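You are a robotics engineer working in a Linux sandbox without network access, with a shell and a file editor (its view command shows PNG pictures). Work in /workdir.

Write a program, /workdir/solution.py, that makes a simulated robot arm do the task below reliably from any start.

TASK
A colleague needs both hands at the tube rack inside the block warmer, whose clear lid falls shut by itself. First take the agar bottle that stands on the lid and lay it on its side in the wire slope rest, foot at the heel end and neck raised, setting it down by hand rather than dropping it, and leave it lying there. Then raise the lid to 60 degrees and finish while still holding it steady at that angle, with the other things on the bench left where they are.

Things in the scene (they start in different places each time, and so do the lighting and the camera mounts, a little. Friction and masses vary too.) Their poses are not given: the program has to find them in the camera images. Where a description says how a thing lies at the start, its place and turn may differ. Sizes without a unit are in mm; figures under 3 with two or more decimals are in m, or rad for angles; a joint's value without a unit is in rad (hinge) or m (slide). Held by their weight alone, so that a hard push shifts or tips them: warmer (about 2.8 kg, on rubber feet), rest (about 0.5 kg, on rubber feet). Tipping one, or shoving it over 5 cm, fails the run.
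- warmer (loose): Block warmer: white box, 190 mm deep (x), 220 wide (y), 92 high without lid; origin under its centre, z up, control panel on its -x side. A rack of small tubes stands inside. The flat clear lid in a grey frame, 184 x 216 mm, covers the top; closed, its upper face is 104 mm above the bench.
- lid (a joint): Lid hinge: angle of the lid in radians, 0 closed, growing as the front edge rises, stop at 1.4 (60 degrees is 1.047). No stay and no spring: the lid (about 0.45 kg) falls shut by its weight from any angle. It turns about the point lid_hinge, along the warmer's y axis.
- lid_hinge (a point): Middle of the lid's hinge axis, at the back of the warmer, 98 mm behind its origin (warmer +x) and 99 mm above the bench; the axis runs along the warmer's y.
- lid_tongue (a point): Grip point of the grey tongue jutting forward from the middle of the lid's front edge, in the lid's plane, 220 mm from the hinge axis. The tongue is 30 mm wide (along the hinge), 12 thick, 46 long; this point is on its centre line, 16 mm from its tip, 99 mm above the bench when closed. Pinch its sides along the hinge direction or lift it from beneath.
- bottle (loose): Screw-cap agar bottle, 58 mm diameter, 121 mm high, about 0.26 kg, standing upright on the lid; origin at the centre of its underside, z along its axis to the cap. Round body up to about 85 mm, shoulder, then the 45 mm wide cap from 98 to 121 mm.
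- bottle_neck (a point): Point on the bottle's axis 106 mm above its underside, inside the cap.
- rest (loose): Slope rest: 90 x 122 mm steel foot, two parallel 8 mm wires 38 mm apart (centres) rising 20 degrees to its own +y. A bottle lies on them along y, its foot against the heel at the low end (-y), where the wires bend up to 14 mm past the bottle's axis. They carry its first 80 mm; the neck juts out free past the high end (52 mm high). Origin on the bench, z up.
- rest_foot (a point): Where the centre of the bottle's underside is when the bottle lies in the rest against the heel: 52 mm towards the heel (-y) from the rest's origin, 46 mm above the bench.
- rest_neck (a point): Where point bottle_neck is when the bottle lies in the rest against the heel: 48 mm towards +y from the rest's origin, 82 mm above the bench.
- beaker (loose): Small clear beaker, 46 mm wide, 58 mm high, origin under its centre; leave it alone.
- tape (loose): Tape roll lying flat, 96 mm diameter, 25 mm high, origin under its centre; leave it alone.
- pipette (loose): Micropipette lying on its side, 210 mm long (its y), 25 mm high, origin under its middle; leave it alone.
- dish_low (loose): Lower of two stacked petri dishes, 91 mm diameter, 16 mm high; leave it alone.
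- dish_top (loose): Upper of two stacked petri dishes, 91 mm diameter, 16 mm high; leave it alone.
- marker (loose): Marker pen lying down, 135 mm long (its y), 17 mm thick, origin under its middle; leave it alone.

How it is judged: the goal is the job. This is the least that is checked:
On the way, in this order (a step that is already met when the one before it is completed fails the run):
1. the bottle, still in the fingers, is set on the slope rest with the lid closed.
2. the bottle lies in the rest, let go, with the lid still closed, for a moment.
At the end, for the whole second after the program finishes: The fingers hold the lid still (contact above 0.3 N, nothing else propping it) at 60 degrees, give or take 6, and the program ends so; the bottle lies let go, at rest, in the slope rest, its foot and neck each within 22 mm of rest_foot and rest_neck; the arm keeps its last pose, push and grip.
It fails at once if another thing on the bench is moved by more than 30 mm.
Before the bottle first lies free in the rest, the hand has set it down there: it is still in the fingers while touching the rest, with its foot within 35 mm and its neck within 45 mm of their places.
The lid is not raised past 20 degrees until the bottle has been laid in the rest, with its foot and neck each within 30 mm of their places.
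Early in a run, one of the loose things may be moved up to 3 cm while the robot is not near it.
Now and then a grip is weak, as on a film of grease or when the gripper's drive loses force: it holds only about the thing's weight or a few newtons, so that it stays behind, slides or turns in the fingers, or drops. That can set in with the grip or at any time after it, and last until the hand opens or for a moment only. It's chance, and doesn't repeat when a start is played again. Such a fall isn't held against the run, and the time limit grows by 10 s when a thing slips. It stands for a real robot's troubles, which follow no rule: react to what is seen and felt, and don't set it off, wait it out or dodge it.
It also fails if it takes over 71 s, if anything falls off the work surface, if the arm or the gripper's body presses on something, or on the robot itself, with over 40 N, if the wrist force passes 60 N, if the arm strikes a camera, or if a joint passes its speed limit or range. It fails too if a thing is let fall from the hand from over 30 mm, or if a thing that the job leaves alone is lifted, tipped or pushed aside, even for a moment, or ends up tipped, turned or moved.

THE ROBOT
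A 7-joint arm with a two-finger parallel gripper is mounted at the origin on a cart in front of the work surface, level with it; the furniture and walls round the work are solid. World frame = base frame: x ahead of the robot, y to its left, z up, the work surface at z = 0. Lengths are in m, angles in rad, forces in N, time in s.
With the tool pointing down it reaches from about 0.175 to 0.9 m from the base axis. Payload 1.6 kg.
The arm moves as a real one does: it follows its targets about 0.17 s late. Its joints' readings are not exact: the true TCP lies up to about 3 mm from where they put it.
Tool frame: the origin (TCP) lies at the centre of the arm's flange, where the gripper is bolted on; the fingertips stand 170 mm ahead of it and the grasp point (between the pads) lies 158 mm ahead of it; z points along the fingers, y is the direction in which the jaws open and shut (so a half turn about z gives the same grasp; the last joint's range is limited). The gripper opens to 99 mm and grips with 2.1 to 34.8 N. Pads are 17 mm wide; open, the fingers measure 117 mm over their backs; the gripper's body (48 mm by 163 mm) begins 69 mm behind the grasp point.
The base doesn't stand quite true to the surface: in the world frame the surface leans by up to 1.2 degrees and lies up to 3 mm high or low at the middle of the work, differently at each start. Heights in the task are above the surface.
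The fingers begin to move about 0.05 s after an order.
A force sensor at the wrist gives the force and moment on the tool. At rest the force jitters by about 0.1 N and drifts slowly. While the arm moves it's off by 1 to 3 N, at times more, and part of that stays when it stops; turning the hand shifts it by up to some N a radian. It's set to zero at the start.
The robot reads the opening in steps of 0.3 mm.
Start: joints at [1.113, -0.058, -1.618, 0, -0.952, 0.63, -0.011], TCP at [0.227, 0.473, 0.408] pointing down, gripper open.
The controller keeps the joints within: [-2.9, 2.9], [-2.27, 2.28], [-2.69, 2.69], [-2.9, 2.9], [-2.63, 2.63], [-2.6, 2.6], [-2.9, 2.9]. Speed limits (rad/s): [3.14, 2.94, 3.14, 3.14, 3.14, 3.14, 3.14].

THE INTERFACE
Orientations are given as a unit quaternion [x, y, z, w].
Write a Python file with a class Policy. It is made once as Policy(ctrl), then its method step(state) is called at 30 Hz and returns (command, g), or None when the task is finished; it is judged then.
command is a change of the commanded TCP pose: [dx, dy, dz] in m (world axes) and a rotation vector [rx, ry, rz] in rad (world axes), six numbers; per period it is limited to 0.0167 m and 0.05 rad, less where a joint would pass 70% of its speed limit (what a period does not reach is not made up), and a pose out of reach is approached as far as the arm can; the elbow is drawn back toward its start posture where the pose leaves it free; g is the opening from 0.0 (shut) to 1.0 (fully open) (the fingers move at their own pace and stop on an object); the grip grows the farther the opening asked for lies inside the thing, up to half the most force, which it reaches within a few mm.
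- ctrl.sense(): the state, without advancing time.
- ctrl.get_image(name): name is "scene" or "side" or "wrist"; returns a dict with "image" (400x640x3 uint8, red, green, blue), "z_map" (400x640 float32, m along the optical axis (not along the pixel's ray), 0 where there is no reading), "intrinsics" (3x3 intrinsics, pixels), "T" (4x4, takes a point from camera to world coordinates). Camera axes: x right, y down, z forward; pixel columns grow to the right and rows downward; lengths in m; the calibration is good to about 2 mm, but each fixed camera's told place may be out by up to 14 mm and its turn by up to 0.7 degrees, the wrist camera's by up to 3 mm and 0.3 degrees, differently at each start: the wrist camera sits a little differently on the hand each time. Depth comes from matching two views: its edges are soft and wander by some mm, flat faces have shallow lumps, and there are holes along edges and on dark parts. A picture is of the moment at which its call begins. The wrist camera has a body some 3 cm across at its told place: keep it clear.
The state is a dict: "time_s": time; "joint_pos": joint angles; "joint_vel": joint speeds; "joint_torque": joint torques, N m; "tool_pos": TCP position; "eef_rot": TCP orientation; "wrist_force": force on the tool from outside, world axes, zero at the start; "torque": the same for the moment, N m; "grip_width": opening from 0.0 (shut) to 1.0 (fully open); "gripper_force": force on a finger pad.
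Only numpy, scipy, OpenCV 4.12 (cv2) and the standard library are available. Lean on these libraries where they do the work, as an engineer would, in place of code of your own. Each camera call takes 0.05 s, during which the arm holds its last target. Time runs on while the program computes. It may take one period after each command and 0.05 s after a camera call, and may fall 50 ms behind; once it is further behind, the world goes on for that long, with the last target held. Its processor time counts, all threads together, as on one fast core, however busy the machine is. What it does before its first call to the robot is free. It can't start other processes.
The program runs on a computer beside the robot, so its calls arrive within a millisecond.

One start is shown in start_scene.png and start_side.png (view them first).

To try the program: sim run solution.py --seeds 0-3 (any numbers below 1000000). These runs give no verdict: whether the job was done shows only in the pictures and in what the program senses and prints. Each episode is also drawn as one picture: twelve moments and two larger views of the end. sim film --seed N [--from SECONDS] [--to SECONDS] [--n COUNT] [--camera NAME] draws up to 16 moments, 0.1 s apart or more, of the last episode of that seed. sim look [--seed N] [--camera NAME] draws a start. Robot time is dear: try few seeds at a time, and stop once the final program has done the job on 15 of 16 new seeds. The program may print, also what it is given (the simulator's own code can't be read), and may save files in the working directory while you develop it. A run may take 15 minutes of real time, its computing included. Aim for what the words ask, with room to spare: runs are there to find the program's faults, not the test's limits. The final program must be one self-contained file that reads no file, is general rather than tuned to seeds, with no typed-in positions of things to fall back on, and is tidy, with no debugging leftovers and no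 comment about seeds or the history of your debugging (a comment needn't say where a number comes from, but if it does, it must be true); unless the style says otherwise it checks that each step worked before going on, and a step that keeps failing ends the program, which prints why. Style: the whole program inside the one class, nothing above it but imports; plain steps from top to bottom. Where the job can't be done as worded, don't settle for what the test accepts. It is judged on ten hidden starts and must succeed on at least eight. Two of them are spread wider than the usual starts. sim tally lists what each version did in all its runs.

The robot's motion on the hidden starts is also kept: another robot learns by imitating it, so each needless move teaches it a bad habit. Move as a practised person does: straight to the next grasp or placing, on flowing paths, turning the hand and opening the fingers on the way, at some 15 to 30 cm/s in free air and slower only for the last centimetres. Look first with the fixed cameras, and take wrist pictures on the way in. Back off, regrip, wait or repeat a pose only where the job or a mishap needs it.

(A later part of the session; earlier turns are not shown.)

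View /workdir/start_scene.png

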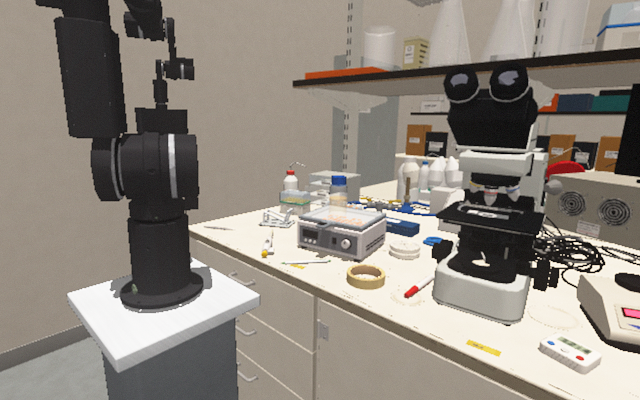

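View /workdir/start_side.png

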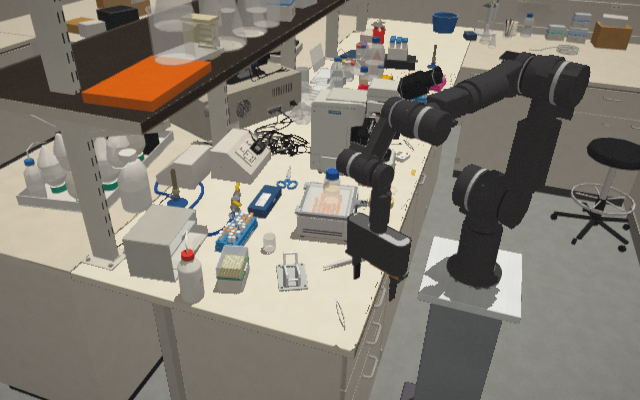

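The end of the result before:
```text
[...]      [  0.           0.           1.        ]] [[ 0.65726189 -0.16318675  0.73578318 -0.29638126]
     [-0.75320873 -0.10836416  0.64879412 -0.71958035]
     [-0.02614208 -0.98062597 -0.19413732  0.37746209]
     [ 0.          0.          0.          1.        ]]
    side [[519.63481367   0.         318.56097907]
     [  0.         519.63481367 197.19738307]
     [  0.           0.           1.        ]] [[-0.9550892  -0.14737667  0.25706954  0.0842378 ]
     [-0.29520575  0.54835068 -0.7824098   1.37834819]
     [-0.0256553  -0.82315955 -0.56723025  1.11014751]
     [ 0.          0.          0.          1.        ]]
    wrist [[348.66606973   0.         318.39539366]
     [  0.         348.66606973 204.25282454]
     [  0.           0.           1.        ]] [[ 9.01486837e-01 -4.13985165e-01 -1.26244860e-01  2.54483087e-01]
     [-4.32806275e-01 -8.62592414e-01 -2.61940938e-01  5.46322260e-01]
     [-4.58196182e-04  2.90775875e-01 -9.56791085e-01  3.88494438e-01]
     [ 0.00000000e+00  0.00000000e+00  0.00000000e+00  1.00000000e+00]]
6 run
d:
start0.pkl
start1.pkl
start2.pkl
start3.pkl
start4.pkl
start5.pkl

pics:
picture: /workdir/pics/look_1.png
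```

```bash
cd /workdir; cat > u.py <<'E'
import numpy as np, pickle, cv2
from scipy.spatial.transform import Rotation as R
def cloud(f):
    z=f['z_map'];K=f['intrinsics'];v,u=np.mgrid[:400,:640]
    P=np.stack([(u-K[0,2])/K[0,0]*z,(v-K[1,2])/K[1,1]*z,z],-1)
    return P@f['T'][:3,:3].T+f['T'][:3,3], z>0
def top(fs,x0=.2,x1=.9,y0=-.4,y1=.7,res=.002,zmax=.3,r=1):
    H=int((x1-x0)/res);W=int((y1-y0)/res)
    a=np.zeros((H,W,3),np.uint8);b=a.copy()
    Ps=[];Cs=[]
    for f in fs:
        P,m=cloud(f);m&=(P[...,2]<zmax)&(P[...,2]>-.05);Ps.append(P[m]);Cs.append(f['image'][m][:,::-1])
    P=np.concatenate(Ps);C=np.concatenate(Cs);o=np.argsort(P[:,2]);P=P[o];C=C[o]
    i=((x1-P[:,0])/res).astype(int);j=((y1-P[:,1])/res).astype(int)
    h=cv2.applyColorMap(np.clip((P[:,2]+.02)/zmax*255,0,255).astype(np.uint8)[:,None],cv2.COLORMAP_TURBO)[:,0]
    k=(i>=0)&(i<H-r)&(j>=0)&(j<W-r)
    for di in range(r+1):
      for dj in range(r+1):
        a[i[k]+di,j[k]+dj]=C[k];b[i[k]+di,j[k]+dj]=h[k]
    return a,b
E
python3 -c "
from u import *
rows=[];r2=[]
for k in range(6):
    d=pickle.load(open(f'd/start{k}.pkl','rb'))
    a,b=top([d['side'],d['scene'],d['wrist']],zmax=.25)
    rows.append(np.vstack([a,b]))
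    r2.append(np.hstack([cv2.resize(d['scene']['image'][140:320,220:460,::-1],None,fx=2,fy=2),cv2.resize(d['side']['image'][150:330,200:440,::-1],None,fx=2,fy=2)]))
cv2.imwrite('a.png',np.vstack([np.hstack(rows[:3]),np.hstack(rows[3:])]))
cv2.imwrite('b.png',np.hstack([np.vstack(r2[:3]),np.vstack(r2[3:])]))
f=d['wrist'];T=np.eye(4);T[:3,:3]=R.from_quat(d['st']['eef_rot']).as_matrix();T[:3,3]=d['st']['tool_pos'];print(T,np.linalg.inv(T)@f['T'])
"
```

View /workdir/a.png

View /workdir/b.png

View /workdir/pics/look_1.png

```text
[[-4.32052947e-01 -9.01847972e-01 -6.97599805e-04  2.26723764e-01]
 [-9.01847110e-01  4.32053501e-01 -1.24996644e-03  4.73303028e-01]
 [ 1.42868013e-03  8.90766855e-05 -9.99998975e-01  4.07843559e-01]
 [ 0.00000000e+00  0.00000000e+00  0.00000000e+00  1.00000000e+00]] [[ 8.31107622e-04  9.57200200e-01  2.89425441e-01 -7.78674862e-02]
 [-9.99999585e-01  6.87814369e-04  5.96807332e-04  6.51684562e-03]
 [ 3.72193120e-04 -2.89425817e-01  9.57200375e-01  1.92356408e-02]
 [ 0.00000000e+00  0.00000000e+00  0.00000000e+00  1.00000000e+00]]
```

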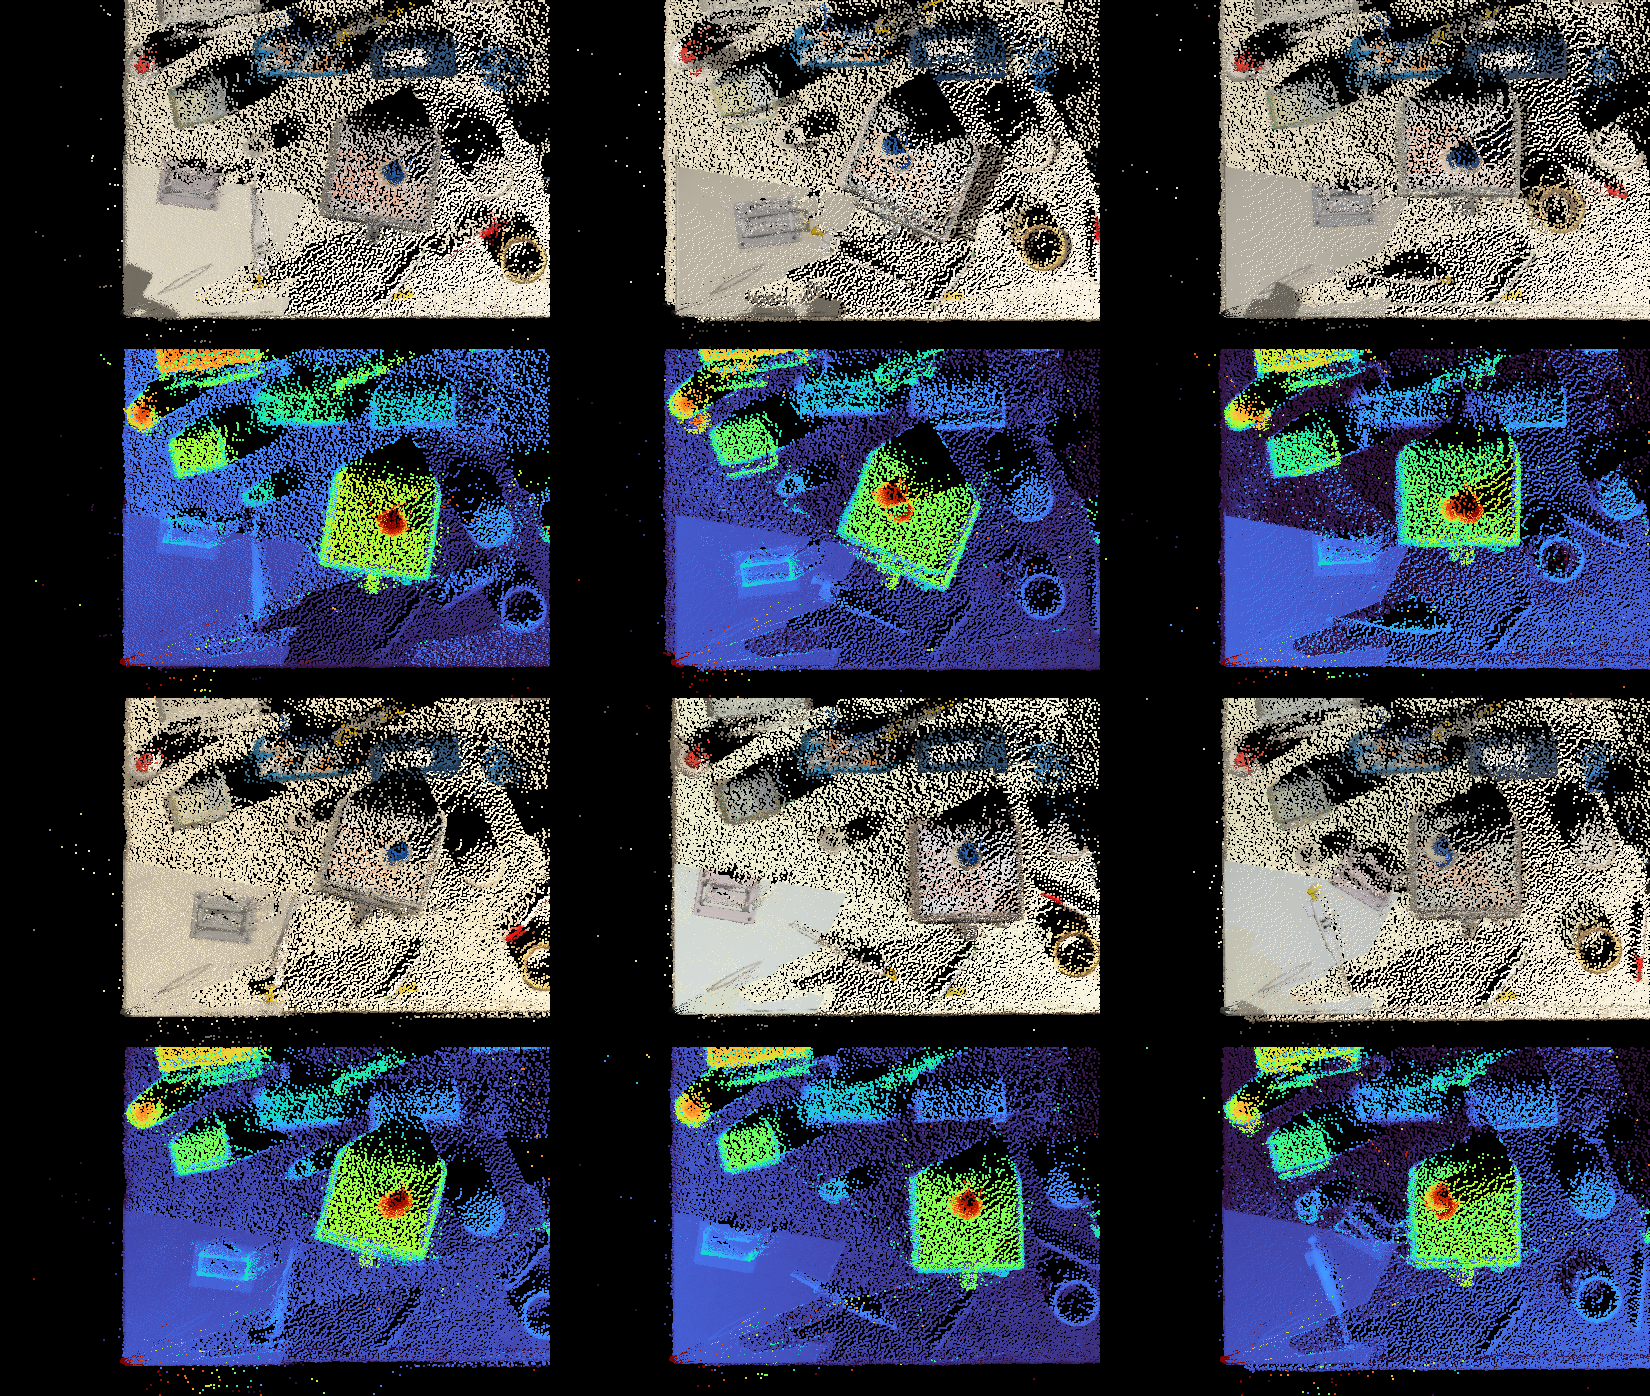

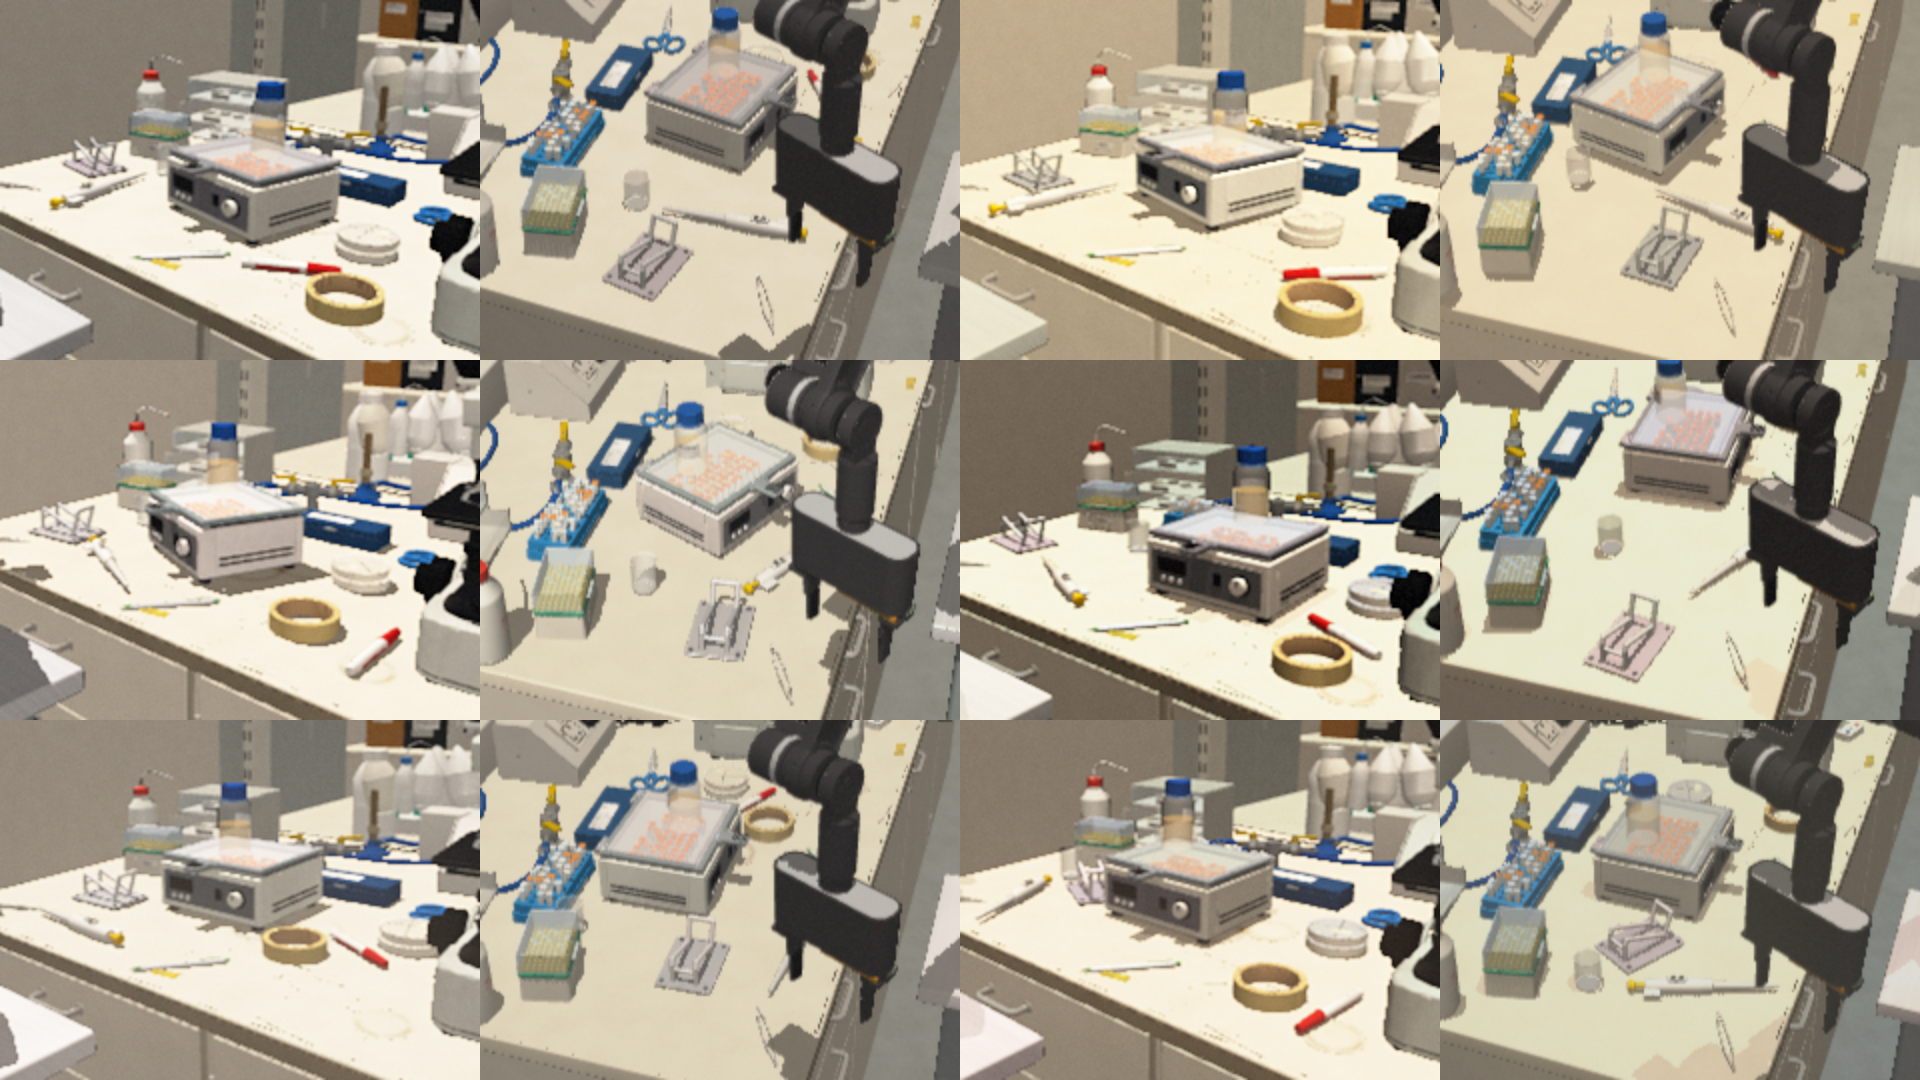

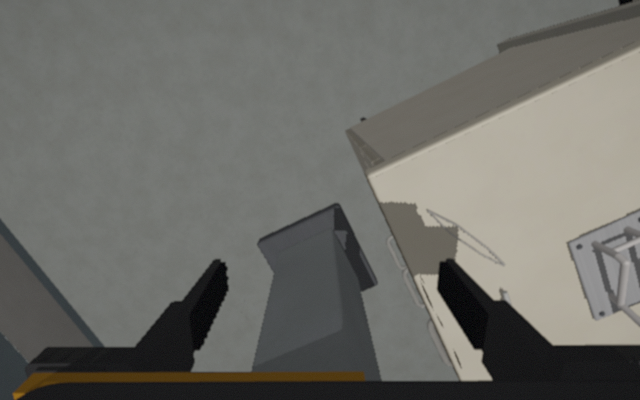

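```bash
cd /workdir; python3 -c "
from u import *
d=pickle.load(open('d/start0.pkl','rb'))
a,b=top([d['side'],d['scene']],x0=-.1,x1=1.1,y0=-.8,y1=.9,zmax=.7,res=.0025)
for im in(a,b):
  for x in np.arange(0,1.1,.1): cv2.putText(im,'%.1f'%x,(0,int((1.1-x)/.0025)),0,.4,(255,255,255))
  for y in np.arange(-.7,.9,.1): cv2.putText(im,'%.1f'%y,(int((.9-y)/.0025),470),0,.35,(255,255,255))
cv2.imwrite('a.png',np.hstack([a,b]))
P=np.concatenate([cloud(d[n])[0][cloud(d[n])[1]] for n in('side','scene')])
m=(P[:,2]>.35)&(P[:,0]>.5)&(P[:,0]<.95)&(abs(P[:,1]-.1)<.25);print(np.percentile(P[m],[1,5,50,95],axis=0))
"
cat > cap2.py <<'E'
import numpy as np, pickle, glob
from scipy.spatial.transform import Rotation as R
def ori(az,pitch):
    az,pitch=np.radians([az,pitch])
    h=np.array([np.cos(az),np.sin(az),0]);z=h*np.cos(pitch)+np.array([0,0,-np.sin(pitch)])
    y=np.array([np.sin(az),-np.cos(az),0])*-1
    return R.from_matrix(np.c_[np.cross(y,z),y,z])
class Policy:
    def __init__(s,ctrl):
        s.c=ctrl;s.log=[];s.im=[];st=ctrl.sense();s.p=st['tool_pos'].copy();s.r=R.from_quat(st['eef_rot']);s.g=s.run()
        s.im.append({n:ctrl.get_image(n) for n in('scene','side','wrist')})
    def mv(s,g,r,T):
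        p=np.array(g)-r.apply([0,0,.158]);p0=s.p.copy();r0=s.r;rv=(r*r0.inv()).as_rotvec();n=int(T*30)
        for i in range(1,n+1):
            u=i/n;u=u*u*(3-2*u);pn=p0+(p-p0)*u;rn=R.from_rotvec(rv*u)*r0
            c=np.r_[pn-s.p,(rn*s.r.inv()).as_rotvec()];s.p=pn;s.r=rn;yield c,1.
        for i in range(10): yield np.zeros(6),1.
        s.im.append({'wrist':s.c.get_image('wrist'),'side':s.c.get_image('side'),'scene':s.c.get_image('scene'),'st':s.c.sense()})
        st=s.c.sense();print(st['joint_pos'].round(2),(st['tool_pos']-s.p).round(4),(R.from_quat(st['eef_rot'])*s.r.inv()).as_rotvec().round(3),st['wrist_force'].round(2))
    def run(s):
        yield from s.mv([.42,.38,.25],ori(40,80),1.2)
        yield from s.mv([.45,.15,.28],ori(15,55),1.5)
        yield from s.mv([.46,.03,.25],ori(10,45),1.)
        yield from s.mv([.55,.03,.3],ori(30,40),1.)
        yield from s.mv([.48,.4,.2],ori(90,110),2.5)
        yield from s.mv([.48,.4,.13],ori(120,115),1)
        yield from s.mv([.40,.05,.2],ori(-20,55),3)
        yield from s.mv([.40,.05,.17],ori(0,40),1)
        yield from s.mv([.54,.05,.3],ori(0,90),1.5)
        k=len(glob.glob('/workdir/d/mv*'))
        pickle.dump((s.log,s.im),open(f'/workdir/d/mv{k}.pkl','wb'))
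    def step(s,st):
        s.log.append((st,s.p.copy(),s.r.as_quat()));return next(s.g,None)
E
python3 -c "
from cap2 import *
print(ori(64,90).as_matrix())"; sim run cap2.py --seeds 0; ls pics
```

View /workdir/a.png

```text
[[ 0.80829825 -0.1464523   0.51290357]
 [ 0.81182948 -0.13195307  0.5362989 ]
 [ 0.88606867  0.09765071  0.61612733]
 [ 0.93927321  0.32732121  0.73521201]]
[[-4.38371147e-01 -8.98794046e-01  2.68424911e-17]
 [-8.98794046e-01  4.38371147e-01  5.50352626e-17]
 [-6.12323400e-17 -6.16297582e-33 -1.00000000e+00]]
seed 0: ran (19.62 s, 0.12 s of it while the program computed)
  peaks (forces smoothed over 0.04 s; joint_speed as a share of its limit): {'wrist_N': 0.57, 'joint_speed': 0.4}
  printed:
    [ 0.73 -0.1  -1.67 -0.01 -0.88  0.51  0.03] [-0.0003  0.0005  0.0005] [ 0.001 -0.001  0.001] [ 1.8  -0.76  0.55]
    [ 0.36 -0.74 -2.18 -0.06 -0.94  0.16  0.1 ] [ 0.0003  0.0006 -0.    ] [-0.     0.     0.001] [ 2.98 -2.14  2.78]
    [-0.16 -0.97 -2.41  0.28 -0.93  0.03 -0.4 ] [0.0002 0.0006 0.0001] [ 0.    -0.001  0.001] [ 2.59 -2.75  3.33]
    [-0.42 -0.58 -2.2   0.78 -0.78  0.29 -1.17] [-0.0003  0.0005  0.0012] [-0.    -0.003  0.   ] [ 1.18 -1.79  3.84]
    [ 0.83  0.42 -1.23 -0.24 -0.86  0.89 -0.75] [ 0.0001 -0.0002  0.0013] [ 0.002 -0.001 -0.   ] [-2.41 -0.54 -1.52]
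    [ 0.92  0.39 -1.44 -0.4  -0.81  0.69 -1.1 ] [0.0005 0.0004 0.0008] [ 0.002 -0.    -0.   ] [-4.11 -1.92 -1.97]
    [ 0.59 -0.86 -2.4  -0.51 -1.05  0.2   1.02] [ 0.      0.0002 -0.0002] [-0.001  0.     0.   ] [ 3.61 -4.92  2.89]
    [ 0.59 -1.2  -2.68 -0.55 -1.28 -0.31  0.74] [0.0001 0.0002 0.0002] [-0.    -0.001  0.   ] [ 2.47 -3.47  4.11]
    [ 0.08  0.02 -1.42 -0.   -1.15  0.55  0.08] [-0.0005 -0.0001  0.0014] [-0.    -0.003 -0.   ] [ 3.87 -3.52 -0.16]
seed 0 drawn, picture: /workdir/pics/film_7_0.png
1 run
film_7_0.png
look_1.png
```

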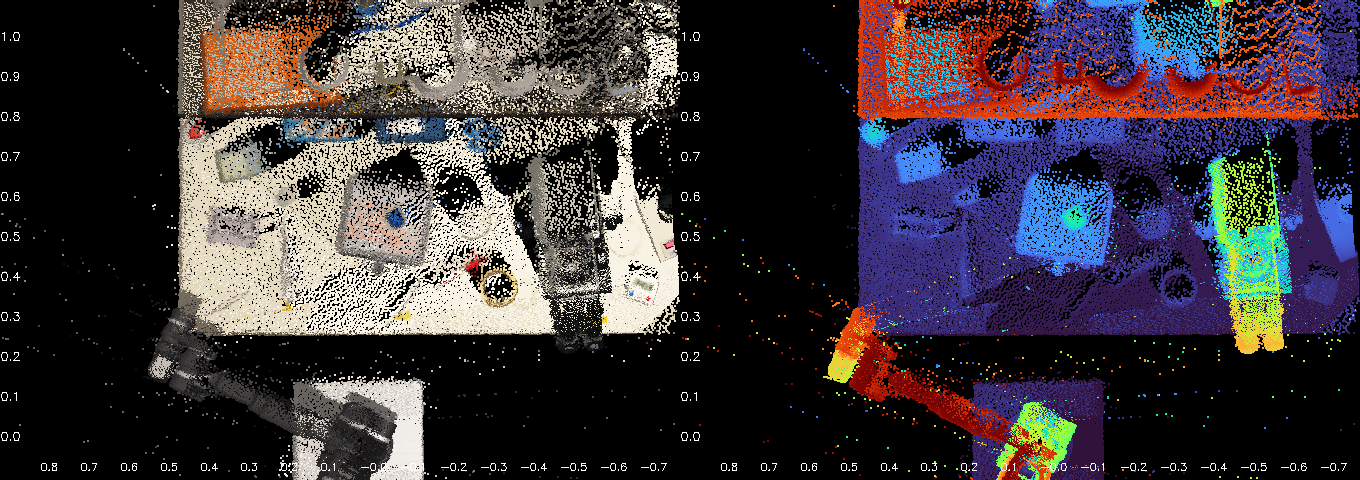

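```bash
cd /workdir; python3 -c "
from u import *
log,im=pickle.load(open('d/mv0.pkl','rb'))
t=[np.hstack([f['wrist']['image'][...,::-1]]) for f in im[1:]]
cv2.imwrite('a.png',np.vstack([np.hstack(t[i:i+3]) for i in (0,3,6)]))
t=[]
for f in im[1:]:
  P,m=cloud(f['wrist']);h=cv2.applyColorMap(np.clip((P[...,2]+.02)/.25*255,0,255).astype(np.uint8),cv2.COLORMAP_TURBO);h[~m]=0;t.append(h)
cv2.imwrite('b.png',np.vstack([np.hstack(t[i:i+3]) for i in (0,3,6)]))
t=[f['scene']['image'][...,::-1] for f in im[1:]]
cv2.imwrite('c.png',np.vstack([np.hstack(t[i:i+3]) for i in (0,3,6)]))
"
```

View /workdir/a.png

View /workdir/b.png

View /workdir/c.png

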